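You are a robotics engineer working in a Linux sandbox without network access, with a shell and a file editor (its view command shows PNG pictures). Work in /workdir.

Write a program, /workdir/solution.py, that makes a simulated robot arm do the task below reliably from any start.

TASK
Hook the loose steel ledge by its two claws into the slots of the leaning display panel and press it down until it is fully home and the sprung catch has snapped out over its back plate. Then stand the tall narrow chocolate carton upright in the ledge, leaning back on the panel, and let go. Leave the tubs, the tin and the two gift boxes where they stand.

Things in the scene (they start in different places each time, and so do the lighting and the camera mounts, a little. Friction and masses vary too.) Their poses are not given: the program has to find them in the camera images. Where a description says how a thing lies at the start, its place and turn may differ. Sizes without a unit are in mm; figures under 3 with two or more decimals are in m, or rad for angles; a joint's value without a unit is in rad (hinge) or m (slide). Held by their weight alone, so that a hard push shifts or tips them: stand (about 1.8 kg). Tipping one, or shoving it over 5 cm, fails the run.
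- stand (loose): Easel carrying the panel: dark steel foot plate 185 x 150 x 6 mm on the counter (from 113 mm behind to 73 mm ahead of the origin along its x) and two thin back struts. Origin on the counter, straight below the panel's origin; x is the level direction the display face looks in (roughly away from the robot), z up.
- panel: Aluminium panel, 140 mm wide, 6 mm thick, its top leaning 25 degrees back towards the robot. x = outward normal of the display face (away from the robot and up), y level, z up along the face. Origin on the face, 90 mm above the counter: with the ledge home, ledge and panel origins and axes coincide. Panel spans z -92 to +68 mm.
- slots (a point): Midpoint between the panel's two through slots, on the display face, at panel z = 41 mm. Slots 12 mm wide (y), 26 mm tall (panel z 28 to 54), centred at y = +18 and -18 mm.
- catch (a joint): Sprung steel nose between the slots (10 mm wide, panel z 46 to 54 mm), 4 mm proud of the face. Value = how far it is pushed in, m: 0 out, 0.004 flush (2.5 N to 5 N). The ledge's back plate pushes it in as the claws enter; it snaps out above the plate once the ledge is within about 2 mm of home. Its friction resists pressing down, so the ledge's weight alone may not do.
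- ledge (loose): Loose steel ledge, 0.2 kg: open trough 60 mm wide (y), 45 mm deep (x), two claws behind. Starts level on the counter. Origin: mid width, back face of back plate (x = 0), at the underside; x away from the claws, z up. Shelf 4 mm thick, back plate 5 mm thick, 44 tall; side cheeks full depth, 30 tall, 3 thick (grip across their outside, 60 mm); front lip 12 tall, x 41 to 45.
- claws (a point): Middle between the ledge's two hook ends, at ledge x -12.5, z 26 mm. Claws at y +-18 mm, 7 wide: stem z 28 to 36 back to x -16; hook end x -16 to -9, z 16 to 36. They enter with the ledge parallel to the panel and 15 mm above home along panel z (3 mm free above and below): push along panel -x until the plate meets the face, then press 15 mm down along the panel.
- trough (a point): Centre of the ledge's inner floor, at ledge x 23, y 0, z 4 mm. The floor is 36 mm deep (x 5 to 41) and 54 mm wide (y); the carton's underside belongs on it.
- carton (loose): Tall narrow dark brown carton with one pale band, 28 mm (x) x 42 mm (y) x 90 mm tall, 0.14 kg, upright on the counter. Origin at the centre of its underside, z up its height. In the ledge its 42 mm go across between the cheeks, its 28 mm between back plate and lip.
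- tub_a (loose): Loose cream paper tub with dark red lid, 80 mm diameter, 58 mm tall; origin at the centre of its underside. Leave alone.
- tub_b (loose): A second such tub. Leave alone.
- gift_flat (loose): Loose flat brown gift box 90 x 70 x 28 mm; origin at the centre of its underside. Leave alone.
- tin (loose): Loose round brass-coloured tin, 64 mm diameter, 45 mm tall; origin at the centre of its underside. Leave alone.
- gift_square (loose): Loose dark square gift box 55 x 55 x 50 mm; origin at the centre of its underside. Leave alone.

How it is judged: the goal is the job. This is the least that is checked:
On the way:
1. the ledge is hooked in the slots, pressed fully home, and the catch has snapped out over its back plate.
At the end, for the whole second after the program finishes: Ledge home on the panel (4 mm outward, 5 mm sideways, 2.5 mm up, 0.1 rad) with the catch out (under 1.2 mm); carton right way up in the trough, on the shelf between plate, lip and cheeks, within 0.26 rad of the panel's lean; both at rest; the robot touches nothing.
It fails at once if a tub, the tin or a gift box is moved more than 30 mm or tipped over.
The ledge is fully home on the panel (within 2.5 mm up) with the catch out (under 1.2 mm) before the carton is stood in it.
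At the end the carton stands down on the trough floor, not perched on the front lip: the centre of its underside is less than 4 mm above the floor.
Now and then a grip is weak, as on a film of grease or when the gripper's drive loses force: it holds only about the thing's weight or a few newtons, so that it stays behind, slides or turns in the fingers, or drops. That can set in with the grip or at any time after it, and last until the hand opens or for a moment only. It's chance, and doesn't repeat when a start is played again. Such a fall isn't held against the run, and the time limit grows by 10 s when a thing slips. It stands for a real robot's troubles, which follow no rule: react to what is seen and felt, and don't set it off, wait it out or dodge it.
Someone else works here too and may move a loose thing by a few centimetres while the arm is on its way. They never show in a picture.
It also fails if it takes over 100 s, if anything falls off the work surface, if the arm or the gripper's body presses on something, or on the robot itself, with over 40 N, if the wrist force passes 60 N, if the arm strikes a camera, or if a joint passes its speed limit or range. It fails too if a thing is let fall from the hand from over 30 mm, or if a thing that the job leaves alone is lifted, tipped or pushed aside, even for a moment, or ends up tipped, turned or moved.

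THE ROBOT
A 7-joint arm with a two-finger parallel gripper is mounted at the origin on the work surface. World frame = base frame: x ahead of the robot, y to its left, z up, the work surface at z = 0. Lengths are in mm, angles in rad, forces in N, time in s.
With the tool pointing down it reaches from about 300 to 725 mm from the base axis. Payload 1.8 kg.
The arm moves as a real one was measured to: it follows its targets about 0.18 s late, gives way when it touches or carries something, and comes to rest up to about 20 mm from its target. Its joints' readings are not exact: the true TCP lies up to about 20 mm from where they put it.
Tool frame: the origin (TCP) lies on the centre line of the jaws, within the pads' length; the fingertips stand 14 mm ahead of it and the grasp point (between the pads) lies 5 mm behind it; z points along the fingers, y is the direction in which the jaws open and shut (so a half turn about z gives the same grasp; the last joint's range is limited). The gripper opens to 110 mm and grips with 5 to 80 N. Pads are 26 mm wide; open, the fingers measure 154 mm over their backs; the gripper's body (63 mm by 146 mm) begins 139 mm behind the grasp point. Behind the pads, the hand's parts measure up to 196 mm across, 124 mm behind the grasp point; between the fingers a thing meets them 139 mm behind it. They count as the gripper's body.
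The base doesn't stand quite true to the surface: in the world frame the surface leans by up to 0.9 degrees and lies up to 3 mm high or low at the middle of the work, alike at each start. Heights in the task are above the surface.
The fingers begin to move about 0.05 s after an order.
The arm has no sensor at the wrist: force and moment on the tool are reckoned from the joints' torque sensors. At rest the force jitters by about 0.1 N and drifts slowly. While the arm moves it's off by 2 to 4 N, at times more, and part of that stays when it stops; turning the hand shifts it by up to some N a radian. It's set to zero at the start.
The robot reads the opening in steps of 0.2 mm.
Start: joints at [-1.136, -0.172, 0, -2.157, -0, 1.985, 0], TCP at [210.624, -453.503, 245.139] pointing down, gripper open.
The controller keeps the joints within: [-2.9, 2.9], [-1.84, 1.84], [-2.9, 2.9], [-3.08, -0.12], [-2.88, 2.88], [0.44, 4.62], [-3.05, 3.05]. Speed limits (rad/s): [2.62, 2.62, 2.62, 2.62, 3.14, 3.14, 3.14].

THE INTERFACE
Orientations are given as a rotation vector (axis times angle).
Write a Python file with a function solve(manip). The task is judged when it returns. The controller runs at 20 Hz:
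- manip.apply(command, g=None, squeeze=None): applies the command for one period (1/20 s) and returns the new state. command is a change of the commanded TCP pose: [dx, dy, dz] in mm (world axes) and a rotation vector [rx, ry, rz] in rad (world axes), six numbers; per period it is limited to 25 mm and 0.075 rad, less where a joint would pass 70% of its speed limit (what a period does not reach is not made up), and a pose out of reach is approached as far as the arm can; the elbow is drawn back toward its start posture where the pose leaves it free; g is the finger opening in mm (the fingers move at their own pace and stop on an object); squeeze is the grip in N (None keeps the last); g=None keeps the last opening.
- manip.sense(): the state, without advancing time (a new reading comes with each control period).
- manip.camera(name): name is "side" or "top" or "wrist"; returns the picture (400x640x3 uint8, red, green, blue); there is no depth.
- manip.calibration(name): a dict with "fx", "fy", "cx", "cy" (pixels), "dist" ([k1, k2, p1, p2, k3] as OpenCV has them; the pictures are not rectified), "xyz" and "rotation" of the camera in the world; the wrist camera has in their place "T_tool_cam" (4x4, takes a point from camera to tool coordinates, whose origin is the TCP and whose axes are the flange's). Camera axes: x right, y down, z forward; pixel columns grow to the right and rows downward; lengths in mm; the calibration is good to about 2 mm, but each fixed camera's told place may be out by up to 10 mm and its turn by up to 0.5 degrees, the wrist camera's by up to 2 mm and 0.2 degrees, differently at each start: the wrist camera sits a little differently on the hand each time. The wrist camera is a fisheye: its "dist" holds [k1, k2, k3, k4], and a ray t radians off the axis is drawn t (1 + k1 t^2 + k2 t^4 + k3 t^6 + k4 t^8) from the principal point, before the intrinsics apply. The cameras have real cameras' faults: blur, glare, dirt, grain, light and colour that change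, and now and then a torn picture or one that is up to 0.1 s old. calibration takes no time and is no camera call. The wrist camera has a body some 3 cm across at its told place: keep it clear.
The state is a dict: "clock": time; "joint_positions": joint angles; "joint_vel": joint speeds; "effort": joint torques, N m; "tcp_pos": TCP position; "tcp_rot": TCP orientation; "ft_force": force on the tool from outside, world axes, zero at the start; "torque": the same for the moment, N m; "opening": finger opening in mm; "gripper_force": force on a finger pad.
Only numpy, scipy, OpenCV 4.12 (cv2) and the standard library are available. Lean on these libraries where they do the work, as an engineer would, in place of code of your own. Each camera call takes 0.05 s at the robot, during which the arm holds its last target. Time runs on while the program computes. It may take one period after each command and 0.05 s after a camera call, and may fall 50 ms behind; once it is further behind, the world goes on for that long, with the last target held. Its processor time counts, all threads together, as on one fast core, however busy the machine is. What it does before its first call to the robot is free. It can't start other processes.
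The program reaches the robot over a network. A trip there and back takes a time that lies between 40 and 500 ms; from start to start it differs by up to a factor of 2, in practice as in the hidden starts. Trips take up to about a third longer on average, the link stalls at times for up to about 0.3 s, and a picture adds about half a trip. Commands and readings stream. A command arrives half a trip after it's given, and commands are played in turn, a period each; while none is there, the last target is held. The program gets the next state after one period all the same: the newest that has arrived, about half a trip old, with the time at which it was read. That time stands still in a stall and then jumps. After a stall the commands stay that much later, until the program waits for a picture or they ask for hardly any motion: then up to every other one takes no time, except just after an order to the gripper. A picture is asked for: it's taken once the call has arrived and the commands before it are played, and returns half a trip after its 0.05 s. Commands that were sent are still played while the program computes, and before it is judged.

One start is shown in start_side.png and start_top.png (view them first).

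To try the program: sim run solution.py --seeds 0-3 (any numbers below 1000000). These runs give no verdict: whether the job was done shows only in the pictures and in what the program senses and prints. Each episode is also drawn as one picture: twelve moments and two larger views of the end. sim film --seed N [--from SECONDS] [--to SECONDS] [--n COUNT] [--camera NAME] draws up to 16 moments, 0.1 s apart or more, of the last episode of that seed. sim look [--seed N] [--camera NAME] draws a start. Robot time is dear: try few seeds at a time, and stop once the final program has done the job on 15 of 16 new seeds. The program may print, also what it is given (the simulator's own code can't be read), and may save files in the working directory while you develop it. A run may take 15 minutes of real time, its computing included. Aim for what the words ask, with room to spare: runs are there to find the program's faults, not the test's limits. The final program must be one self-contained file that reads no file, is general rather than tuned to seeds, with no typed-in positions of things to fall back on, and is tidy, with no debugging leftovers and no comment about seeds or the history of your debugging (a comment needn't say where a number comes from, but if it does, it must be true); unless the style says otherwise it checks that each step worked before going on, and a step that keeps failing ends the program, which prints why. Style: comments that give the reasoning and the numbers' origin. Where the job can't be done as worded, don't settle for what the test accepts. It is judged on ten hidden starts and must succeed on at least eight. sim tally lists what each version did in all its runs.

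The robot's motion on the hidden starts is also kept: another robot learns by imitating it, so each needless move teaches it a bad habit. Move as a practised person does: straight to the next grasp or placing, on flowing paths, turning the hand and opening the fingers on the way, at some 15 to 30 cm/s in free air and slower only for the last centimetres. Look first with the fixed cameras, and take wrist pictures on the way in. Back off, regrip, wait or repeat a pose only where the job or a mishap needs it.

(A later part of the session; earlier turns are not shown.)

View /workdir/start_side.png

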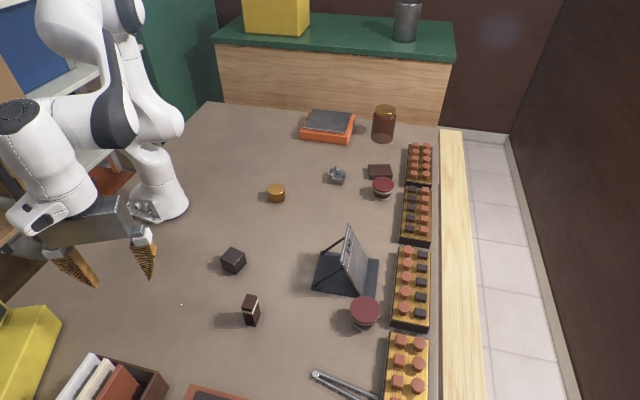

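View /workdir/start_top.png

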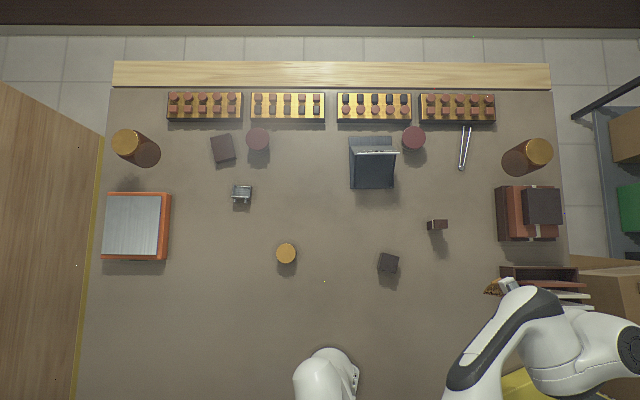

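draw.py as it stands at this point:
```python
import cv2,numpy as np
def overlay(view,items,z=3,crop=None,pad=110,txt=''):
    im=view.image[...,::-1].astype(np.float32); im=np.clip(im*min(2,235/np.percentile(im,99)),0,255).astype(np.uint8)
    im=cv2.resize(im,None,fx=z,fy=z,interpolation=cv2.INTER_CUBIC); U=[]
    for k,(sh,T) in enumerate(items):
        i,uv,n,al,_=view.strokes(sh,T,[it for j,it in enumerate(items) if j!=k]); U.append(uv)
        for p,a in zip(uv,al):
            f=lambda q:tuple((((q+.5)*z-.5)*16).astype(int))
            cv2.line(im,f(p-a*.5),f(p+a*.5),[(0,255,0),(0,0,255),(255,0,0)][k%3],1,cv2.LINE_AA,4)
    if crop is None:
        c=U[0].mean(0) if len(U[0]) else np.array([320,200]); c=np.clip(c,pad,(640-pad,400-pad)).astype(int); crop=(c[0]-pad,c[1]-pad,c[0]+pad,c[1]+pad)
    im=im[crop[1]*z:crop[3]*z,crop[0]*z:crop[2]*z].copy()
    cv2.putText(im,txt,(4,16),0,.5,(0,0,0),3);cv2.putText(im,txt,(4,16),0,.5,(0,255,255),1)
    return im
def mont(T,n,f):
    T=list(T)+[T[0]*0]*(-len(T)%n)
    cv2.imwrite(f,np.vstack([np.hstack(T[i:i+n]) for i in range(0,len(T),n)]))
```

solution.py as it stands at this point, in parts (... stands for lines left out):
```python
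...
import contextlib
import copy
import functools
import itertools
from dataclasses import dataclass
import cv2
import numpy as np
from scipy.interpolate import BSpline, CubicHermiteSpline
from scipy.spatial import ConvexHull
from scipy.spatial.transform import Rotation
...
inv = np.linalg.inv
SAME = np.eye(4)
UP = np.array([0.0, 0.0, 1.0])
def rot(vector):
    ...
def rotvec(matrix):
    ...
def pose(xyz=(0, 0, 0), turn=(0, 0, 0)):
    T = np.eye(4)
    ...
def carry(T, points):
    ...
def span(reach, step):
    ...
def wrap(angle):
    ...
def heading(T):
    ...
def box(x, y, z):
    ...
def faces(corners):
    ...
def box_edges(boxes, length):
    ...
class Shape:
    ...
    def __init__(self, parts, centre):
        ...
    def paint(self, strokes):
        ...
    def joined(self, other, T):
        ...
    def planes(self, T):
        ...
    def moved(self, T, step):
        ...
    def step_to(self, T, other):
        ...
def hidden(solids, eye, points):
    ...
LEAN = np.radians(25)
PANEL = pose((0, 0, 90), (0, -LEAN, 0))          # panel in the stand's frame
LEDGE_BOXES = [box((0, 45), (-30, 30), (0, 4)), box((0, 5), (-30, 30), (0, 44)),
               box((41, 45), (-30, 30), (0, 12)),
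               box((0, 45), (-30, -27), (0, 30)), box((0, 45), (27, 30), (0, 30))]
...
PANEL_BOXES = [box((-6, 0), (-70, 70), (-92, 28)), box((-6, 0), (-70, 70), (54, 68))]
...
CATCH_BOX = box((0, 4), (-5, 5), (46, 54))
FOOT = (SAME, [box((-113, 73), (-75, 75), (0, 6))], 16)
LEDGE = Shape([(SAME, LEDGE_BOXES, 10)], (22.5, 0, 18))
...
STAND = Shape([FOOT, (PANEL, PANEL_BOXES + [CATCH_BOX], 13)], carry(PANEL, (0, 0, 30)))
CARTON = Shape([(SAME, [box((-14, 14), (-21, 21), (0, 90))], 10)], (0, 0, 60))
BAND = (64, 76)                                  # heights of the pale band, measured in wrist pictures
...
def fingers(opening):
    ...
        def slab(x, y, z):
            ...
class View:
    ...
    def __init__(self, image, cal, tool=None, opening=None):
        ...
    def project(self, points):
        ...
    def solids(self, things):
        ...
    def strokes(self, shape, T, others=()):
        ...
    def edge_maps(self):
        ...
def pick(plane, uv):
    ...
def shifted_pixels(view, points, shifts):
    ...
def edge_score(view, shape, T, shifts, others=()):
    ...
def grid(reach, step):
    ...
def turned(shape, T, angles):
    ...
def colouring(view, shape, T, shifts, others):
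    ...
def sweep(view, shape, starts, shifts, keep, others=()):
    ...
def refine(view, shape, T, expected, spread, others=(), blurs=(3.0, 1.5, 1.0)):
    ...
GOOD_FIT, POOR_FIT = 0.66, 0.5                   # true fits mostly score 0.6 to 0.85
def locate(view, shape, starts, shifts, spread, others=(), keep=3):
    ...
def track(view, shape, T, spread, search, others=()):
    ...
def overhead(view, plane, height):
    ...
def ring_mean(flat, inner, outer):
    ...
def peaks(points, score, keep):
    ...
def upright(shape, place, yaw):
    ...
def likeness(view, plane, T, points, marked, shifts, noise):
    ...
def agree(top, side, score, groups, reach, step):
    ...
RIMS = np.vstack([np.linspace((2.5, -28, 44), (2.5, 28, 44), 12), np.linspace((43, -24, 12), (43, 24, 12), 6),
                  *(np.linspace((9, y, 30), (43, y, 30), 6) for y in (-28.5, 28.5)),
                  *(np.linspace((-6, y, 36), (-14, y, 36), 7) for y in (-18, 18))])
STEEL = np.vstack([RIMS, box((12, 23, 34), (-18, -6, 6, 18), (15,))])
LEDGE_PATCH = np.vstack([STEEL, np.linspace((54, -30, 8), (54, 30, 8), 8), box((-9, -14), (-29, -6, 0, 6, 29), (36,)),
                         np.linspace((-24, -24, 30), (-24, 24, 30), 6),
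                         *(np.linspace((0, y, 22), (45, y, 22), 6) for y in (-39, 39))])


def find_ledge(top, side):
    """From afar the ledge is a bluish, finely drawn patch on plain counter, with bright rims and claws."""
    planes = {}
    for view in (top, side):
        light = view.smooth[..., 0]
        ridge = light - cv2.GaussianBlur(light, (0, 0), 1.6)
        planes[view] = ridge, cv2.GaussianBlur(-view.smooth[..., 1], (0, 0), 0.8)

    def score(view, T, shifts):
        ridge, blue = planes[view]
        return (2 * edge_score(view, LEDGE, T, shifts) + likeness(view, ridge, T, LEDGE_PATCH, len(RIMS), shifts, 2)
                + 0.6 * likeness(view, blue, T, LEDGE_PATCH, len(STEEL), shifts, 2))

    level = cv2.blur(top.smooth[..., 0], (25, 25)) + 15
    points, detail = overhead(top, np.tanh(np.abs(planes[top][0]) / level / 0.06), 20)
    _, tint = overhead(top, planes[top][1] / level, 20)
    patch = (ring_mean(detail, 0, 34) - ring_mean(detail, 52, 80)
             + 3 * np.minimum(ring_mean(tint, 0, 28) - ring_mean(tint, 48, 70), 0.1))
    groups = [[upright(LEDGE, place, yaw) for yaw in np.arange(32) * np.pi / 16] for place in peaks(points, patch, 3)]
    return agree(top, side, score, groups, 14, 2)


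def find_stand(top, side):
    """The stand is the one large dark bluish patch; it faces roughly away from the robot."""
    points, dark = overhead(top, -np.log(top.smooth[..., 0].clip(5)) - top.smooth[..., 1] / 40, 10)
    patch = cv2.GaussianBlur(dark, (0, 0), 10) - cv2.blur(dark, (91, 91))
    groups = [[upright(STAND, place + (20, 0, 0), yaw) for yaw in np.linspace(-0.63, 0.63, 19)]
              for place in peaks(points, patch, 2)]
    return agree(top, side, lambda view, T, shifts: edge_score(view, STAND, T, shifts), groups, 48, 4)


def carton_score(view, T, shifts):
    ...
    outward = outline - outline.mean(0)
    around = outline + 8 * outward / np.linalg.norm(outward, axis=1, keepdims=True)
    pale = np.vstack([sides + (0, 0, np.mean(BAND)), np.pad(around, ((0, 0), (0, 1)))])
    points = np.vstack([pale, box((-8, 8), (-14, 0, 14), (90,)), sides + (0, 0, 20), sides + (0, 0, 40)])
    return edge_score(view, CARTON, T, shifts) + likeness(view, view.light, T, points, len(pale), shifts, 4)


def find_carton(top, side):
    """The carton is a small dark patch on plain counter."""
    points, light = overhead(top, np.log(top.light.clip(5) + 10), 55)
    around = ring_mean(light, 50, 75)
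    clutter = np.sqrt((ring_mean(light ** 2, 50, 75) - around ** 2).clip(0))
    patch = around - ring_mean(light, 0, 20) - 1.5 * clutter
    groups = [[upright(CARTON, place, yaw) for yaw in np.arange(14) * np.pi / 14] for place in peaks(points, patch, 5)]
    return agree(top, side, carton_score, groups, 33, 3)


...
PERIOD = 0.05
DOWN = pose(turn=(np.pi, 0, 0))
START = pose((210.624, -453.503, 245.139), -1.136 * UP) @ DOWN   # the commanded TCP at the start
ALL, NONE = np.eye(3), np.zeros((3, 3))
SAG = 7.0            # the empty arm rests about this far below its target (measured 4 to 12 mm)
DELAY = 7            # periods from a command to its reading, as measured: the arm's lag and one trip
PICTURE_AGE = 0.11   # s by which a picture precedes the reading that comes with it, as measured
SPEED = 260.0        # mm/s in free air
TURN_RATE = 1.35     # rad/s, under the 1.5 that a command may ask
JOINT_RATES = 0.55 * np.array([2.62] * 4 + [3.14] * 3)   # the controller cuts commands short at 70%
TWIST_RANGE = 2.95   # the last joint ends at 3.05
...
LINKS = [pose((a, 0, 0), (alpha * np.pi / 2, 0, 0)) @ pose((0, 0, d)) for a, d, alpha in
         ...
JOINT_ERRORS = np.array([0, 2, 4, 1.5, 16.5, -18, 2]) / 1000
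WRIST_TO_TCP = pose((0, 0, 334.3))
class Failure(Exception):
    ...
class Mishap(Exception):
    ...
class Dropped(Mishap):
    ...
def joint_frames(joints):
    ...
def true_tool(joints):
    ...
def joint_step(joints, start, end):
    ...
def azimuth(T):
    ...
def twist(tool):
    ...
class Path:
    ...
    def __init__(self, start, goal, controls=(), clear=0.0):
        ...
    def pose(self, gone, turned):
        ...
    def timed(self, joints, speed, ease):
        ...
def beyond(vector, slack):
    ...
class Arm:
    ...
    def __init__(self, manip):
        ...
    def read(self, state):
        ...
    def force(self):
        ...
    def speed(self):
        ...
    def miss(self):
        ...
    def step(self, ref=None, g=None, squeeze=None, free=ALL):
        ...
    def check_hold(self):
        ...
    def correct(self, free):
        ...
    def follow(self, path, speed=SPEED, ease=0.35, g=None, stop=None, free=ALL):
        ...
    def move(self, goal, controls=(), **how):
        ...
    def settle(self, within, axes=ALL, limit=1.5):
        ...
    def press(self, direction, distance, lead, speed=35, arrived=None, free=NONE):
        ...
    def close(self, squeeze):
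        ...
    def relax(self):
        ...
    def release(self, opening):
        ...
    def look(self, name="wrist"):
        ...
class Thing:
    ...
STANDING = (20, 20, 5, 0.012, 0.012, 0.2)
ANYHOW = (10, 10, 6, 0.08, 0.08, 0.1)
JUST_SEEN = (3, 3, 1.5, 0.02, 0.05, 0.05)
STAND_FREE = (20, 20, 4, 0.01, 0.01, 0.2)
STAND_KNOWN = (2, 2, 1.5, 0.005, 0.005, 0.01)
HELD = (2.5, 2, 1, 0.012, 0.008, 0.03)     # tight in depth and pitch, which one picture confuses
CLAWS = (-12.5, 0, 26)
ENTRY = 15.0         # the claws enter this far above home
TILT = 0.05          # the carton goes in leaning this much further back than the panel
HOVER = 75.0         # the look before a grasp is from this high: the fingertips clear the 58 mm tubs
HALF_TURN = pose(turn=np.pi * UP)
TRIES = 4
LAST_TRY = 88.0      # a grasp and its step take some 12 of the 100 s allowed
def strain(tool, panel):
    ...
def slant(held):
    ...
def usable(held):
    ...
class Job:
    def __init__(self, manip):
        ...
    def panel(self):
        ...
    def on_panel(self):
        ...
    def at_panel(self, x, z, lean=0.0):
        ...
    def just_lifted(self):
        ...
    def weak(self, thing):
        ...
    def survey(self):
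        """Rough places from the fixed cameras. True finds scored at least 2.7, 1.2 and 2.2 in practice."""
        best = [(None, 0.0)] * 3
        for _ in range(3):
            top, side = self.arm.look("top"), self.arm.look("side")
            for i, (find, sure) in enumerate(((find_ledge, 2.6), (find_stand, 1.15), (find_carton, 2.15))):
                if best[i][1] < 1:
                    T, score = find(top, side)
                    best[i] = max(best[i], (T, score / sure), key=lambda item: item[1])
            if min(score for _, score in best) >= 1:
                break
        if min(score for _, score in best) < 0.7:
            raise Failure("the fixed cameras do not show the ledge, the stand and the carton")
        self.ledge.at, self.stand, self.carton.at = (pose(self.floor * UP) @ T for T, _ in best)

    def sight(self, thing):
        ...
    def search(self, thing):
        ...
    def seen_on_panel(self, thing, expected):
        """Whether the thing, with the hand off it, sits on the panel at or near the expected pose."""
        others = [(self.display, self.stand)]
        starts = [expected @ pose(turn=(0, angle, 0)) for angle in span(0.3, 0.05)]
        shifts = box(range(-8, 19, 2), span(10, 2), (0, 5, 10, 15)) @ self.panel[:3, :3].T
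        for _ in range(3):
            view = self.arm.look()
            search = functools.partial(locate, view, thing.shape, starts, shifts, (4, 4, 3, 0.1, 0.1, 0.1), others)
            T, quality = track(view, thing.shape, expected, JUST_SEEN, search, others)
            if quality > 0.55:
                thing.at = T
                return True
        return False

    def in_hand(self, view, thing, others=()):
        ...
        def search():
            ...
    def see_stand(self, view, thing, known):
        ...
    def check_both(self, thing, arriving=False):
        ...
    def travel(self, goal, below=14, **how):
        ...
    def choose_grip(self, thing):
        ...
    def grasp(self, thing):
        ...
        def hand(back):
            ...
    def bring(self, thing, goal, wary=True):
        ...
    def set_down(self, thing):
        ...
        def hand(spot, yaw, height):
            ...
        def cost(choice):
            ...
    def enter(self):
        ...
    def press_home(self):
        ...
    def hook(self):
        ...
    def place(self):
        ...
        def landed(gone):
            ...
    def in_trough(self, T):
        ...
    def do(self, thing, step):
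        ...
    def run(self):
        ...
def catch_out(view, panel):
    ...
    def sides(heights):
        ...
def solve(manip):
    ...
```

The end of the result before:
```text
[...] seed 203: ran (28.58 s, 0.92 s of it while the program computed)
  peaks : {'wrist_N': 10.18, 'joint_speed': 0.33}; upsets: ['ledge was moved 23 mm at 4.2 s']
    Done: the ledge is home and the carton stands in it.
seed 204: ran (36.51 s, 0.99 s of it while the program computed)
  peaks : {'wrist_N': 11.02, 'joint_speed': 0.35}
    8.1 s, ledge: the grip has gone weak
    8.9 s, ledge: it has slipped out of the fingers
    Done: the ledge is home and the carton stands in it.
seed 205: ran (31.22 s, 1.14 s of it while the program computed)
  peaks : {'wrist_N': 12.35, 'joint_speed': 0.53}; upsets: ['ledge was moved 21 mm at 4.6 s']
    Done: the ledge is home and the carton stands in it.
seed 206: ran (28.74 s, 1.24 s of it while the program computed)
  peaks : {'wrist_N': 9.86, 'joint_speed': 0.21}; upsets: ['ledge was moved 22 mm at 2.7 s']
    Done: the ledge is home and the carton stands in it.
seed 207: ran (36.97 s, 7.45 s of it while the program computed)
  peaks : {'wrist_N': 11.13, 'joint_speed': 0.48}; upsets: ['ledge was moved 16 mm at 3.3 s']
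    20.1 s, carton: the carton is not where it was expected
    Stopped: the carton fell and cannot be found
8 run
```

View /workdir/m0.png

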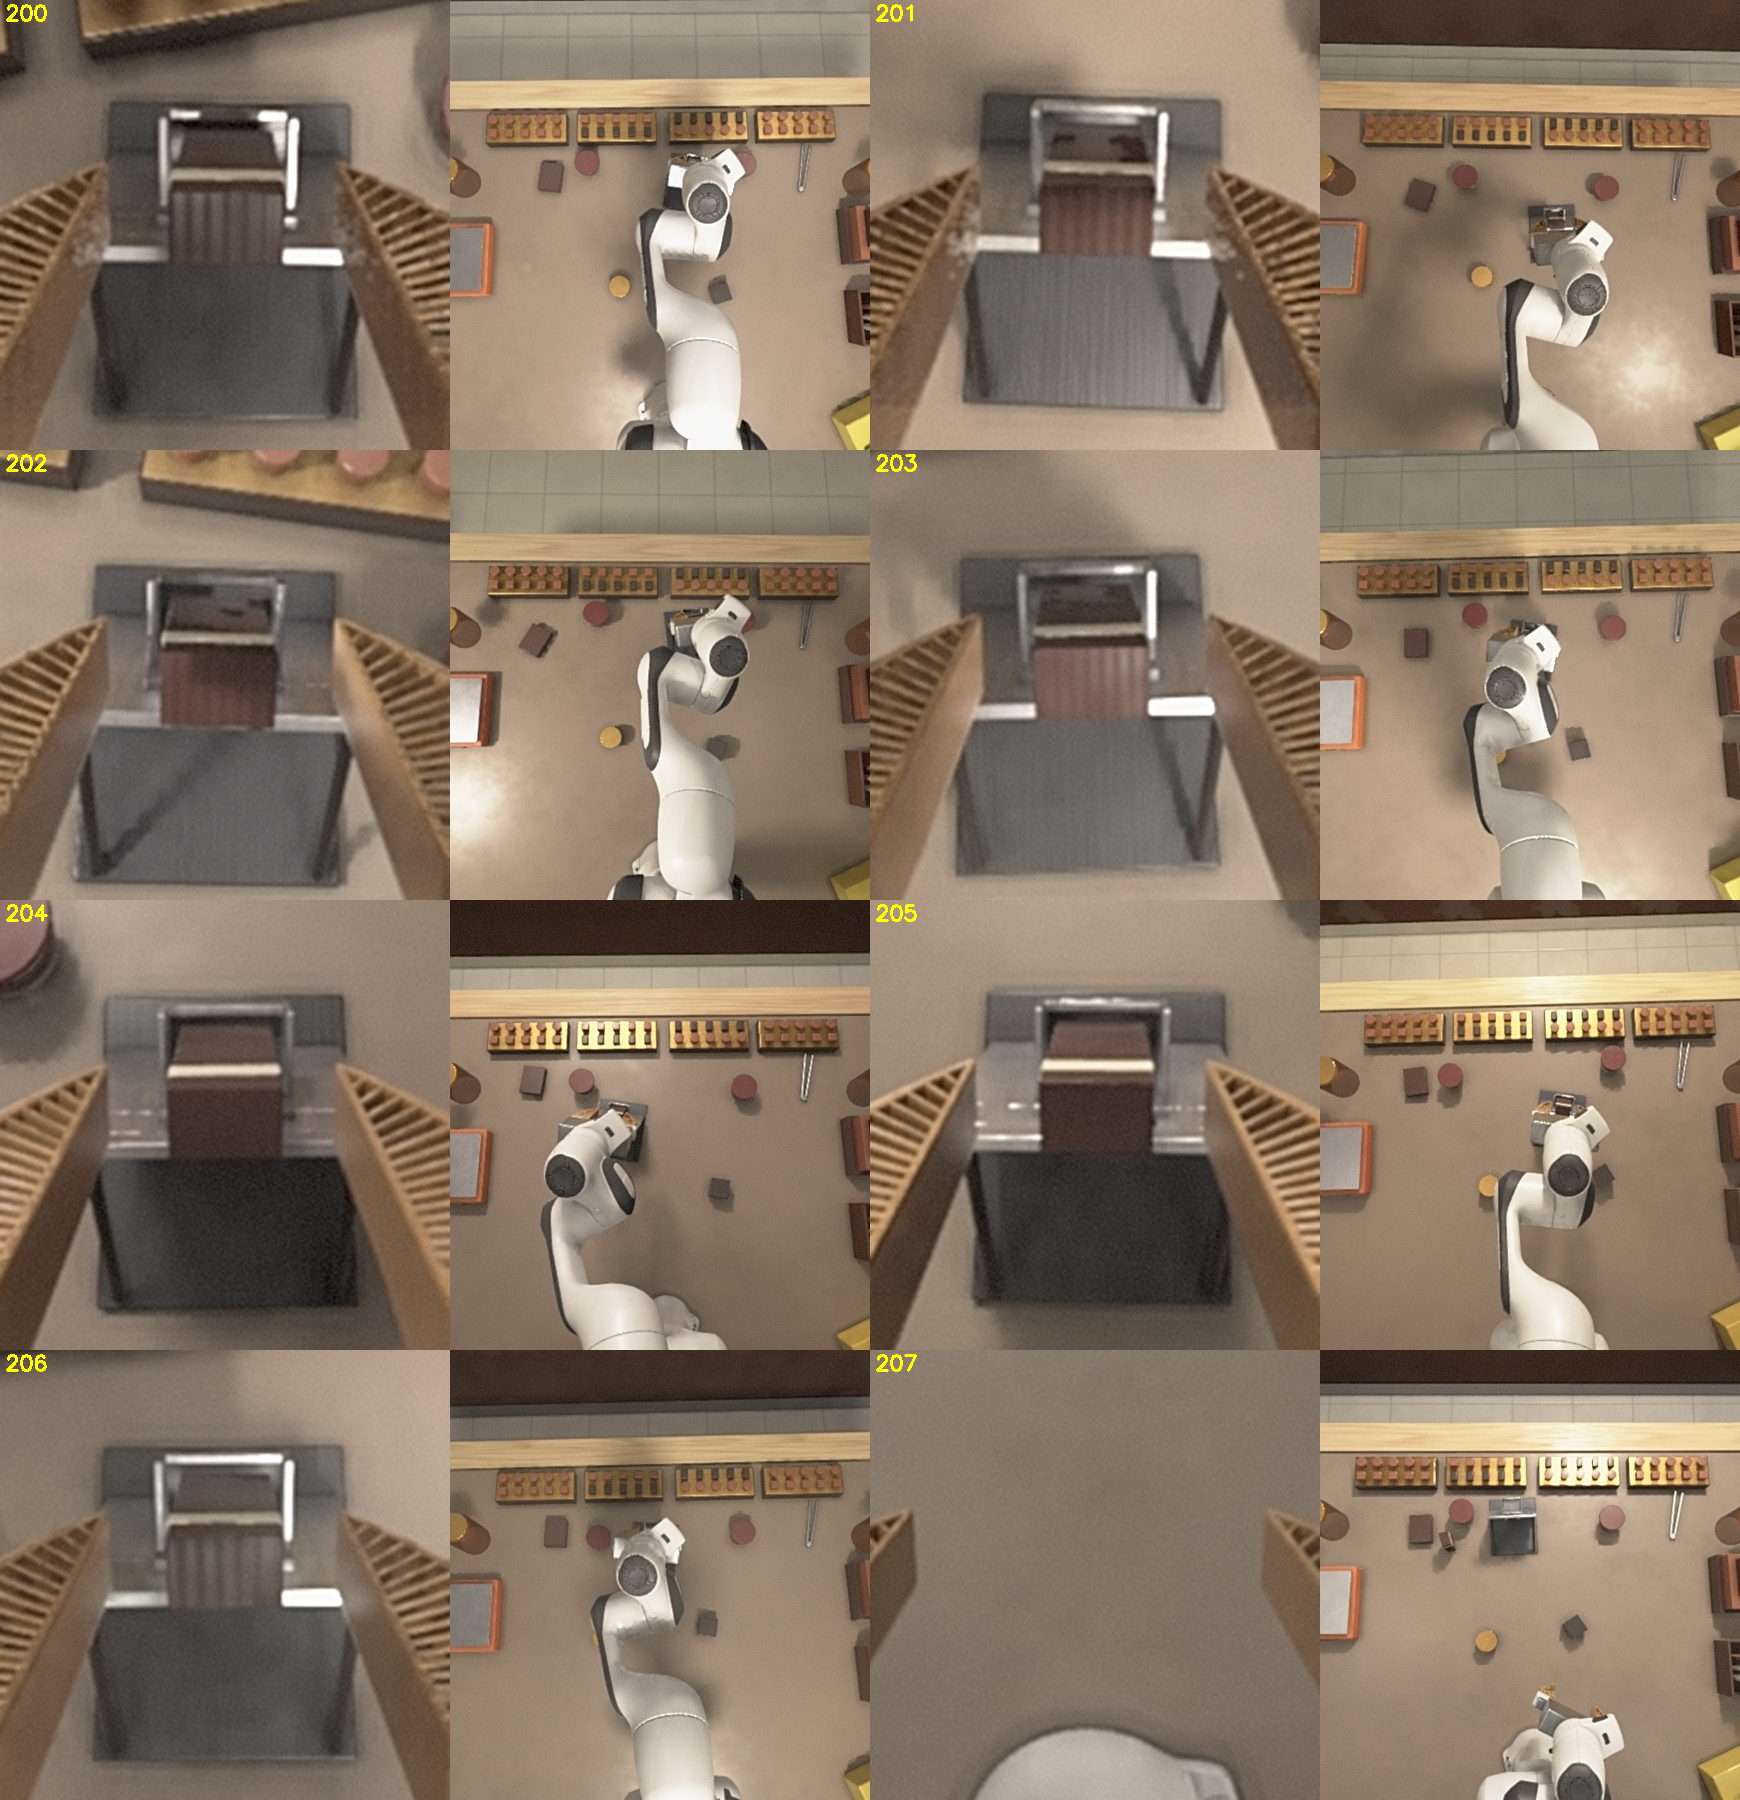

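```bash
cd /workdir && cat probe0.py t2.py; ls d/*.pkl | wc -l
```

```text
import numpy as np, cv2, pickle, time, os
def solve(m):
    out={}
    for n in ['top','side']:
        out[n]=(m.camera(n),m.calibration(n))
    k='%d'%abs(out['top'][1]['xyz'][0]*1e4)
    print('KEY',k, m.sense()['clock'])
    pickle.dump(out,open('d/p0_%s.pkl'%k,'wb'))
from solution import *; from draw import *; import pickle,time,geo
np.set_printoptions(precision=2,suppress=True,linewidth=200)
L,C,S=pickle.load(open('d/labels.pkl','rb'))
Y=np.radians([-48,-87,92,52,-128,72,-159,26,77,129,-102,-80,72,52,-102,129,-135,-128,-111,14,138,-145,175,-154])
O=[]
for s in range(24):
    D=pickle.load(open(f'd/fix_{s}.pkl','rb')); tc=D['top'][1]
    G=[geo.onplane(tc,L[s],20),geo.onplane(tc,S[s],151)+[16,0,0],geo.onplane(tc,C[s],55)]
    t=time.time(); top,side=View(*D['top']),View(*D['side']); top.edge_maps(); side.edge_maps(); ts=[time.time()-t]; R=[]
    for f in find_ledge,find_stand,find_carton:
        t=time.time(); R.append(f(top,side)); ts.append(time.time()-t)
    print(s,np.array(ts),'%4.0f'%np.degrees(wrap(heading(R[0][0])-Y[s])),*['| %3.0f %4.0f %.2f'%(np.linalg.norm((carry(r[0],sh.centre)-g)[:2]),np.degrees(heading(r[0])),r[1]) for r,sh,g in zip(R,(LEDGE,STAND,CARTON),G)])
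52
```

```bash
cd /workdir && (sim run probe0.py --seeds 207; sim run probe0.py --seeds 300-329) > o.txt; awk '/^seed/{s=$2; sub(":","",s)} /KEY/{system("mv d/p0_"$2".pkl d/fix_"s".pkl")}' o.txt; cat > t22.py <<'E'
from solution import *; from draw import *; import pickle,time,sys
O=[]
for s in sys.argv[1:]:
    D=pickle.load(open(f'd/fix_{s}.pkl','rb')); top,side=View(*D['top']),View(*D['side']); t=time.process_time()
    R=[f(top,side) for f in (find_ledge,find_stand,find_carton)]; t=time.process_time()-t
    im=top.image[...,::-1].copy()
    for (T,q),sh,c in zip(R,(LEDGE,STAND,CARTON),((0,255,0),(255,0,0),(0,0,255))):
        cv2.circle(im,tuple(top.project(carry(T,sh.centre)).astype(int)),17,c,1)
        if sh is LEDGE: cv2.line(im,*[tuple(top.project(carry(T,(x,0,30))).astype(int)) for x in (-35,-60)],c,1)
    im=im[100:300,160:480].copy(); cv2.putText(im,s+' %.2f %.2f %.2f %.1fs'%(*[r[1] for r in R],t),(3,195),0,.45,(0,0,0)); O.append(im)
mont(O,6,'m0.png')
E
python t22.py 207 $(seq 300 329)
```

View /workdir/m0.png

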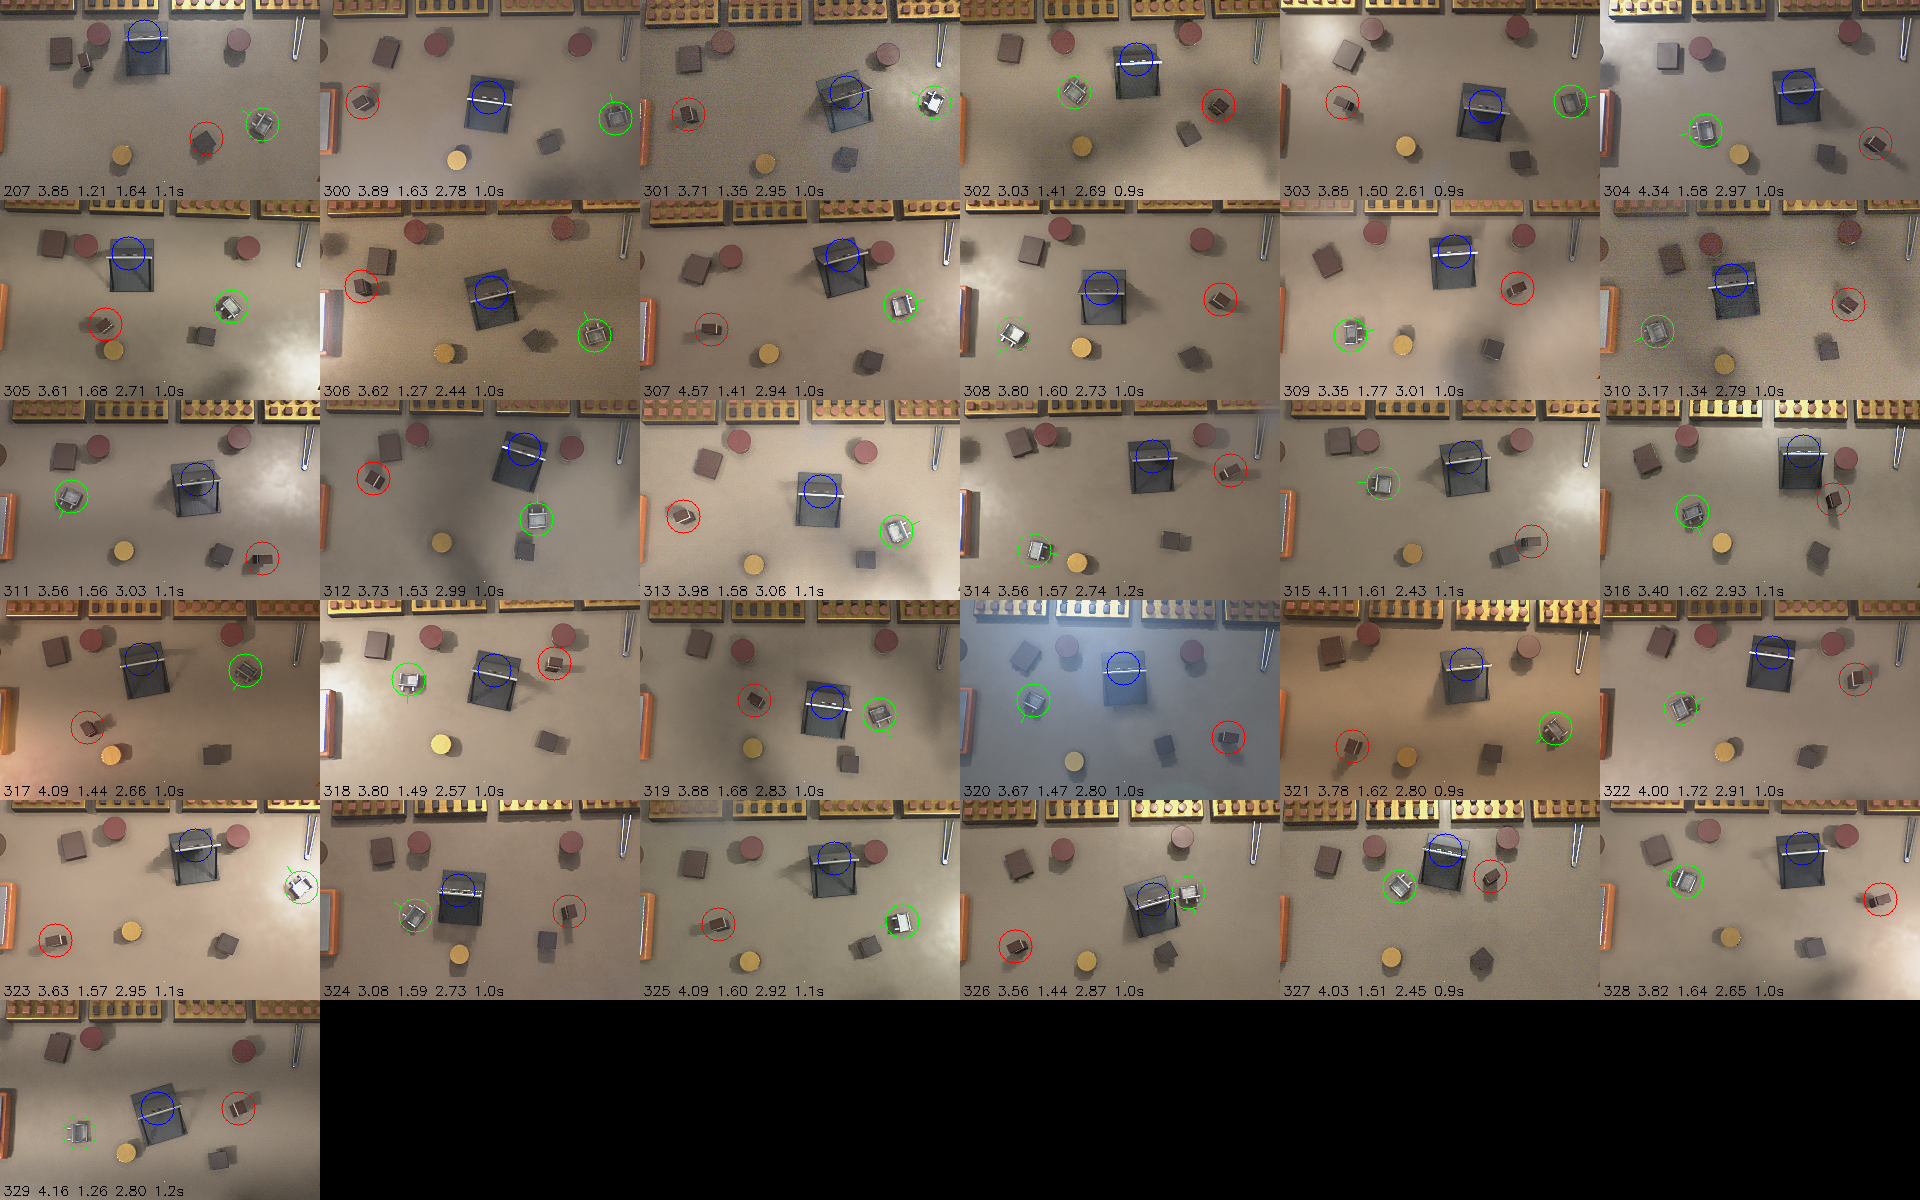

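```bash
cd /workdir && cat > ed10.py <<'E'
def rep(a,b):
    global s
    assert s.count(a)==1,(s.count(a),a); s=s.replace(a,b)
s=open('p_fix.py').read()
rep('def find_ledge(top, side):','def find_ledge(top, side, effort=1):')
rep('def find_stand(top, side):','def find_stand(top, side, effort=1):')
rep('def find_carton(top, side):','def find_carton(top, side, effort=1):')
rep(''' for yaw in np.arange(32) * np.pi / 16] for place in peaks(points, patch, 3)]''',''' for yaw in np.arange(32) * np.pi / 16]
              for place in peaks(points, patch, 3 * effort)]''')
rep('peaks(points, patch, 2)','peaks(points, patch, 1 + effort)')
rep('''    patch = around - ring_mean(light, 0, 20) - 1.5 * clutter
''','''    patch = around - ring_mean(light, 0, 20) - 1.5 * clutter / effort ** 2
''')
rep('"""The carton is a small dark patch on plain counter."""','"""The carton is a small dark patch, mostly on plain counter; more effort takes in crowded places."""')
rep(''' for yaw in np.arange(14) * np.pi / 14] for place in peaks(points, patch, 5)]''',''' for yaw in np.arange(14) * np.pi / 14]
              for place in peaks(points, patch, 5 * effort)]''')
open('p_fix.py','w').write(s)
s=open('p_job.py').read()
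rep('''        for _ in range(3):
            top, side''','''        for effort in (1, 2, 4):
            top, side''')
rep("find(top, side)\n","find(top, side, effort)\n")
rep('''"""Rough places from the fixed cameras. True finds scored at least 2.7, 1.2 and 2.2 in practice."""''','''"""Rough places from the fixed cameras.

        True finds scored at least 2.7, 1.2 and 2.2 in practice. Below that, new pictures are searched more widely.
        """''')
open('p_job.py','w').write(s)
E
python ed10.py; cat p_vis.py p_fix.py p_arm.py p_job.py > solution.py; cat > t23.py <<'E'
from solution import *; import pickle,time,sys
np.set_printoptions(precision=0,suppress=True,linewidth=200)
class A: pass
def dense(c):
    h=ConvexHull(c); w=np.random.default_rng(0).dirichlet((.5,.5,.5),60); return np.vstack([c]+[w@c[s] for s in h.simplices])
BODY=[box((-32,32),(-73,73),(-144,-240)),box((-24,24),(-98,98),(-129,-160)),box((65,95),(-15,15),(-193,-223))]
def gap(tool,op,P):
    out=[]
    for grp in fingers(op),BODY:
        p=carry(inv(P)@tool,np.vstack([dense(c) for c in grp])); out.append(np.linalg.norm(p-np.clip(p,(-6,-70,-92),(0,70,68)),axis=1).min())
    return out
ALLR={}
for s in [207,*range(24),*range(300,330)]:
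    D=pickle.load(open(f'd/fix_{s}.pkl','rb')); top,side=View(*D['top']),View(*D['side'])
    R=[f(top,side) for f in (find_ledge,find_stand,find_carton)]; ex=''
    for e in 2,4:
        t=time.process_time(); T,q=find_carton(top,side,e); ex+=' e%d: %.0f %.2f %.1fs'%(e,np.linalg.norm((T-R[2][0])[:3,3]),q,time.process_time()-t)
    if s==207: R[2]=(T,q); print(T[:3,3])
    ALLR[s]=[r[0] for r in R]
    import solution as S; S.Arm=lambda m:None; j=Job(None); j.ledge.at,j.stand,j.carton.at=(pose(4*UP)@r[0] for r in R); o=[]
    for th in j.ledge,j.carton:
        g,w=j.choose_grip(th); o+=gap(th.at@g@pose((0,0,-75)),w+45,j.panel)+gap(th.at@g,w+22,j.panel)+[np.degrees(slant(inv(g)))]
    o=np.array(o)
    if s==207 or np.delete(o,[4,9]).min()<45 or ' e2: 0 ' not in ex or ' e4: 0 ' not in ex: print(s,o,ex)
pickle.dump(ALLR,open('d/layouts.pkl','wb'))
E
python t23.py
```

```text
[627. 266.   0.]
207 [390. 384. 389. 374.  -0. 130. 167. 117. 118.   0.]  e2: 4 1.54 0.4s e4: 472 2.37 0.7s
0 [167. 177. 159. 157.  -0. 148. 184. 137. 138.   0.]  e2: 1 2.71 0.4s e4: 1 2.71 0.9s
3 [ 86. 111.  82.  75.  -0. 325. 333. 320. 312.   0.]  e2: 1 2.72 0.4s e4: 1 2.72 0.6s
5 [122. 137. 127. 115.  -0. 294. 301. 290. 279.   0.]  e2: 2 2.93 0.3s e4: 2 2.93 0.7s
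7 [106. 127. 109. 103.  -0. 125. 151. 110. 103.  -0.]  e2: 2 2.90 0.3s e4: 2 2.90 0.6s
10 [220. 221. 217. 202.  -0. 148. 173. 138. 130.  -0.]  e2: 1 2.68 0.4s e4: 1 2.68 0.7s
11 [137. 155. 142. 135.  -0. 387. 396. 386. 379.   0.]  e2: 2 2.76 0.4s e4: 1 2.78 0.8s
14 [127. 149. 118.  85.  -0. 214. 237. 203. 184.   0.]  e2: 0 2.23 0.4s e4: 1 2.25 0.8s
15 [ 84. 106.  82.  69.  -0. 161. 184. 152. 145.   0.]  e2: 2 2.70 0.4s e4: 2 2.70 0.9s
20 [237. 239. 235. 222.  -0. 231. 243. 220. 191.   0.]  e2: 1 2.93 0.4s e4: 1 2.93 0.8s
21 [ 72.  98.  76.  63.  -0. 203. 221. 195. 191.   0.]  e2: 1 2.63 0.3s e4: 1 2.63 0.5s
22 [103. 120. 105.  94.   0. 286. 278. 276. 235.   0.]  e2: 0 2.86 0.3s e4: 1 2.88 0.6s
23 [250. 254. 254. 243.   0. 259. 275. 252. 247.   0.]  e2: 2 2.94 0.5s e4: 2 2.94 0.8s
300 [265. 273. 275. 263.   0. 268. 276. 268. 253.   0.]  e2: 2 2.78 0.4s e4: 2 2.78 0.7s
301 [206. 210. 205. 190.  -0. 423. 427. 420. 409.  -0.]  e2: 1 2.94 0.3s e4: 1 2.96 0.6s
303 [217. 201. 208. 160.   0. 297. 307. 299. 285.  -0.]  e2: 2 2.65 0.3s e4: 3 2.62 0.6s
305 [200. 210. 208. 196.  -0. 144. 171. 130. 128.   0.]  e2: 790 1.59 0.3s e4: 0 2.71 0.6s
308 [198. 210. 198. 177.   0. 236. 246. 232. 219.  -0.]  e2: 1 2.75 0.3s e4: 1 2.75 0.6s
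309 [302. 304. 304. 294.   0. 134. 173. 121. 130.   0.]  e2: 3 3.01 0.5s e4: 3 3.01 0.8s
310 [201. 191. 199. 146.   0. 230. 240. 227. 213.  -0.]  e2: 1 2.77 0.3s e4: 1 2.77 0.6s
311 [258. 268. 267. 258.  -0. 224. 243. 214. 214.   0.]  e2: 0 3.03 0.4s e4: 1 2.99 0.6s
314 [330. 334. 337. 325.   0. 129. 159. 113. 112.   0.]  e2: 376 1.79 0.3s e4: 2 2.72 0.8s
316 [235. 247. 245. 235.   0.  71. 126.  50.  57.   0.]  e2: 1 2.94 0.4s e4: 1 2.94 0.7s
317 [195. 203. 202. 190.   0. 174. 199. 160. 163.   0.]  e2: 1 2.66 0.3s e4: 1 2.66 0.7s
318 [115. 135. 123. 113.   0.  91. 138.  73.  82.  -0.]  e2: 2 2.57 0.4s e4: 2 2.57 0.6s
319 [ 32.  76.  26.  20.   0. 100. 136.  81.  77.  -0.]  e2: 0 2.83 0.3s e4: 0 2.83 0.6s
320 [165. 180. 169. 163.  -0. 256. 269. 254. 244.   0.]  e2: 1 2.77 0.3s e4: 1 2.77 0.5s
321 [191. 202. 200. 188.   0. 284. 291. 284. 268.  -0.]  e2: 2 2.82 0.4s e4: 2 2.82 0.7s
324 [ 28.  74.  18.  15.  -0. 260. 274. 253. 248.   0.]  e2: 0 2.73 0.4s e4: 0 2.73 0.7s
326 [  0.  72.   0.   0.  -0. 314. 320. 317. 300.   0.]  e2: 0 2.87 0.3s e4: 0 2.87 0.7s
327 [117. 123. 111.  91.  -0.  63. 133.  52.  71.   0.]  e2: 2 2.50 0.4s e4: 2 2.50 0.7s
```

```bash
cd /workdir && cat > t24.py <<'E'
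exec(open('t23.py').read().split('ALLR={}')[0])
R=pickle.load(open('d/layouts.pkl','rb'))
for s,(L,St,C) in R.items():
    l=inv(St)@L; c=carry(l,(20,0,0)); k=(inv(St)@C)[:3,3]
    if np.hypot(*c[:2])<215 or np.hypot(*k[:2])<215: print(s,'ledge',c,np.degrees(heading(l)).round(),'carton',k,'dist',np.hypot(*c[:2]).round(),np.hypot(*k[:2]).round())
for s in 326,324,319:
  L,St,C=R[s]; P=St@PANEL
  for lean in -.3,-.15,0,.12:
    for roll in 0,.1,.2,-.1,-.2:
        t=L@pose((20,0,20),(0,lean,0))@pose(turn=(roll,0,0))@DOWN
        print(s,lean,roll,np.array([gap(t@pose((0,0,-b)),op,P) for b,op in ((75,105),(75,82),(35,82),(0,82),(0,74))]).ravel())
E
python t24.py; python - <<'E'
import pickle,cv2,numpy as np
D=pickle.load(open('/workdir/d/fix_326.pkl','rb'))
cv2.imwrite('/workdir/m0.png',np.hstack([cv2.resize(D['top'][0][150:270,300:440,::-1],None,fx=5,fy=5,interpolation=2),cv2.resize(D['side'][0][150:350,220:440,::-1],None,fx=3,fy=3,interpolation=2)]))
E
```

View /workdir/m0.png

```text
3 ledge [ -75. -184.    0.] 41.0 carton [-124.  412.    0.] dist 199.0 430.0
6 ledge [-44. 476.   0.] -153.0 carton [  94. -177.    0.] dist 478.0 200.0
15 ledge [-90. 174.   0.] 151.0 carton [ -92. -293.    0.] dist 196.0 307.0
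16 ledge [   3. -400.    0.] -131.0 carton [ 32. 196.   0.] dist 400.0 198.0
21 ledge [-188.   88.    0.] -130.0 carton [ 106. -307.    0.] dist 208.0 325.0
316 ledge [-197.  363.    0.] 23.0 carton [-159. -106.    0.] dist 413.0 191.0
318 ledge [-74. 277.   0.] 12.0 carton [  59. -185.    0.] dist 287.0 194.0
319 ledge [ -15. -183.    0.] 31.0 carton [-28. 233.   0.] dist 184.0 235.0
324 ledge [-99. 148.   0.] -116.0 carton [ -33. -360.    0.] dist 177.0 362.0
326 ledge [ -15. -137.    0.] -5.0 carton [-18. 468.   0.] dist 138.0 468.0
327 ledge [-137.  133.    0.] 147.0 carton [ -57. -164.    0.] dist 191.0 174.0
326 -0.3 0 [ 0. 72.  0. 72.  0. 32.  0.  0.  0.  0.]
326 -0.3 0.1 [ 0. 80. 11. 80.  0. 40.  0.  6.  0.  6.]
326 -0.3 0.2 [14. 88. 25. 88.  2. 48.  0. 13.  0. 13.]
326 -0.3 -0.1 [ 0. 61.  0. 61.  0. 21.  0.  0.  0.  0.]
326 -0.3 -0.2 [ 0. 48.  0. 48.  0.  9.  0.  0.  0.  0.]
326 -0.15 0 [ 0. 71.  0. 71.  0. 31.  0.  0.  0.  0.]
326 -0.15 0.1 [ 0. 78. 11. 78.  0. 39.  0.  4.  0.  4.]
326 -0.15 0.2 [14. 87. 25. 87.  2. 47.  0. 12.  1. 12.]
326 -0.15 -0.1 [ 0. 60.  0. 60.  0. 20.  0.  0.  0.  0.]
326 -0.15 -0.2 [ 0. 47.  0. 47.  0.  8.  0.  0.  0.  0.]
326 0 0 [ 0. 72.  0. 72.  0. 32.  0.  0.  0.  0.]
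326 0 0.1 [ 2. 80. 12. 80.  0. 40.  0.  5.  0.  5.]
326 0 0.2 [14. 88. 25. 88.  3. 48.  0. 14.  0. 14.]
326 0 -0.1 [ 0. 62.  0. 62.  0. 22.  0.  0.  0.  0.]
326 0 -0.2 [ 0. 49.  0. 49.  0. 10.  0.  0.  0.  0.]
326 0.12 0 [ 0. 77.  8. 77.  0. 38.  0. 10.  0. 10.]
326 0.12 0.1 [ 9. 84. 19. 84.  7. 45.  0. 14.  0. 14.]
326 0.12 0.2 [20. 92. 30. 92. 16. 53.  0. 20.  0. 20.]
326 0.12 -0.1 [ 0. 67.  0. 67.  0. 29.  0.  7.  0.  7.]
326 0.12 -0.2 [ 0. 55.  0. 55.  0. 21.  0.  2.  0.  2.]
324 -0.3 0 [ 62. 104.  67. 104.  50.  73.  40.  53.  43.  53.]
324 -0.3 0.1 [ 69. 114.  75. 114.  57.  80.  47.  59.  49.  59.]
324 -0.3 0.2 [ 76. 125.  83. 125.  64.  91.  53.  67.  56.  67.]
324 -0.3 -0.1 [55. 97. 61. 97. 43. 67. 34. 49. 37. 49.]
324 -0.3 -0.2 [49. 90. 54. 90. 37. 62. 29. 44. 31. 44.]
324 -0.15 0 [46. 87. 47. 87. 33. 53. 31. 34. 33. 34.]
324 -0.15 0.1 [53. 97. 58. 97. 40. 62. 36. 39. 39. 39.]
324 -0.15 0.2 [ 61. 109.  69. 109.  47.  74.  42.  49.  45.  49.]
324 -0.15 -0.1 [41. 79. 41. 79. 28. 47. 26. 31. 28. 31.]
324 -0.15 -0.2 [35. 72. 38. 72. 23. 42. 21. 26. 23. 26.]
324 0 0 [28. 74. 29. 74. 18. 36. 18. 15. 19. 15.]
324 0 0.1 [38. 85. 43. 85. 24. 47. 26. 21. 28. 21.]
324 0 0.2 [48. 98. 57. 98. 34. 61. 33. 33. 37. 33.]
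324 0 -0.1 [21. 66. 21. 66. 13. 28. 13. 13. 14. 13.]
324 0 -0.2 [17. 58. 17. 58.  9. 23. 10.  6. 10.  6.]
324 0.12 0 [17. 68. 21. 68.  5. 28.  5.  0.  8.  0.]
324 0.12 0.1 [28. 80. 36. 80. 17. 41. 17.  9. 21.  9.]
324 0.12 0.2 [41. 94. 51. 94. 29. 55. 29. 25. 33. 25.]
324 0.12 -0.1 [ 8. 59. 11. 59.  0. 20.  0.  0.  0.  0.]
324 0.12 -0.2 [ 4. 51.  3. 51.  0. 12.  0.  0.  0.  0.]
319 -0.3 0 [ 70. 108.  72. 108.  57.  76.  57.  57.  58.  57.]
319 -0.3 0.1 [ 77. 119.  82. 119.  63.  86.  60.  64.  61.  64.]
319 -0.3 0.2 [ 85. 131.  93. 131.  72.  98.  64.  74.  66.  74.]
319 -0.3 -0.1 [63. 99. 64. 99. 54. 69. 54. 54. 55. 54.]
319 -0.3 -0.2 [59. 92. 59. 92. 54. 64. 54. 49. 54. 49.]
319 -0.15 0 [50. 91. 53. 91. 41. 57. 42. 38. 44. 38.]
319 -0.15 0.1 [ 61. 102.  65. 102.  48.  68.  47.  46.  50.  46.]
319 -0.15 0.2 [ 72. 115.  79. 115.  57.  81.  52.  57.  55.  57.]
319 -0.15 -0.1 [43. 81. 44. 81. 37. 49. 37. 36. 38. 36.]
319 -0.15 -0.2 [39. 74. 39. 74. 36. 44. 37. 29. 37. 29.]
319 0 0 [32. 76. 36. 76. 26. 40. 26. 20. 29. 20.]
319 0 0.1 [44. 88. 50. 88. 35. 52. 35. 30. 38. 30.]
319 0 0.2 [ 59. 103.  65. 103.  46.  67.  42.  43.  45.  43.]
319 0 -0.1 [24. 67. 24. 67. 18. 30. 19. 18. 20. 18.]
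319 0 -0.2 [19. 59. 19. 59. 18. 24. 21. 12. 21. 12.]
319 0.12 0 [20. 68. 26. 68. 17. 29. 17.  9. 21.  9.]
319 0.12 0.1 [35. 81. 42. 81. 28. 44. 28. 21. 31. 21.]
319 0.12 0.2 [52. 97. 59. 97. 40. 60. 35. 36. 38. 36.]
319 0.12 -0.1 [11. 58. 11. 58.  6. 19.  7.  3. 10.  3.]
319 0.12 -0.2 [ 4. 48.  4. 48.  3. 11. 10.  2.  9.  2.]
```

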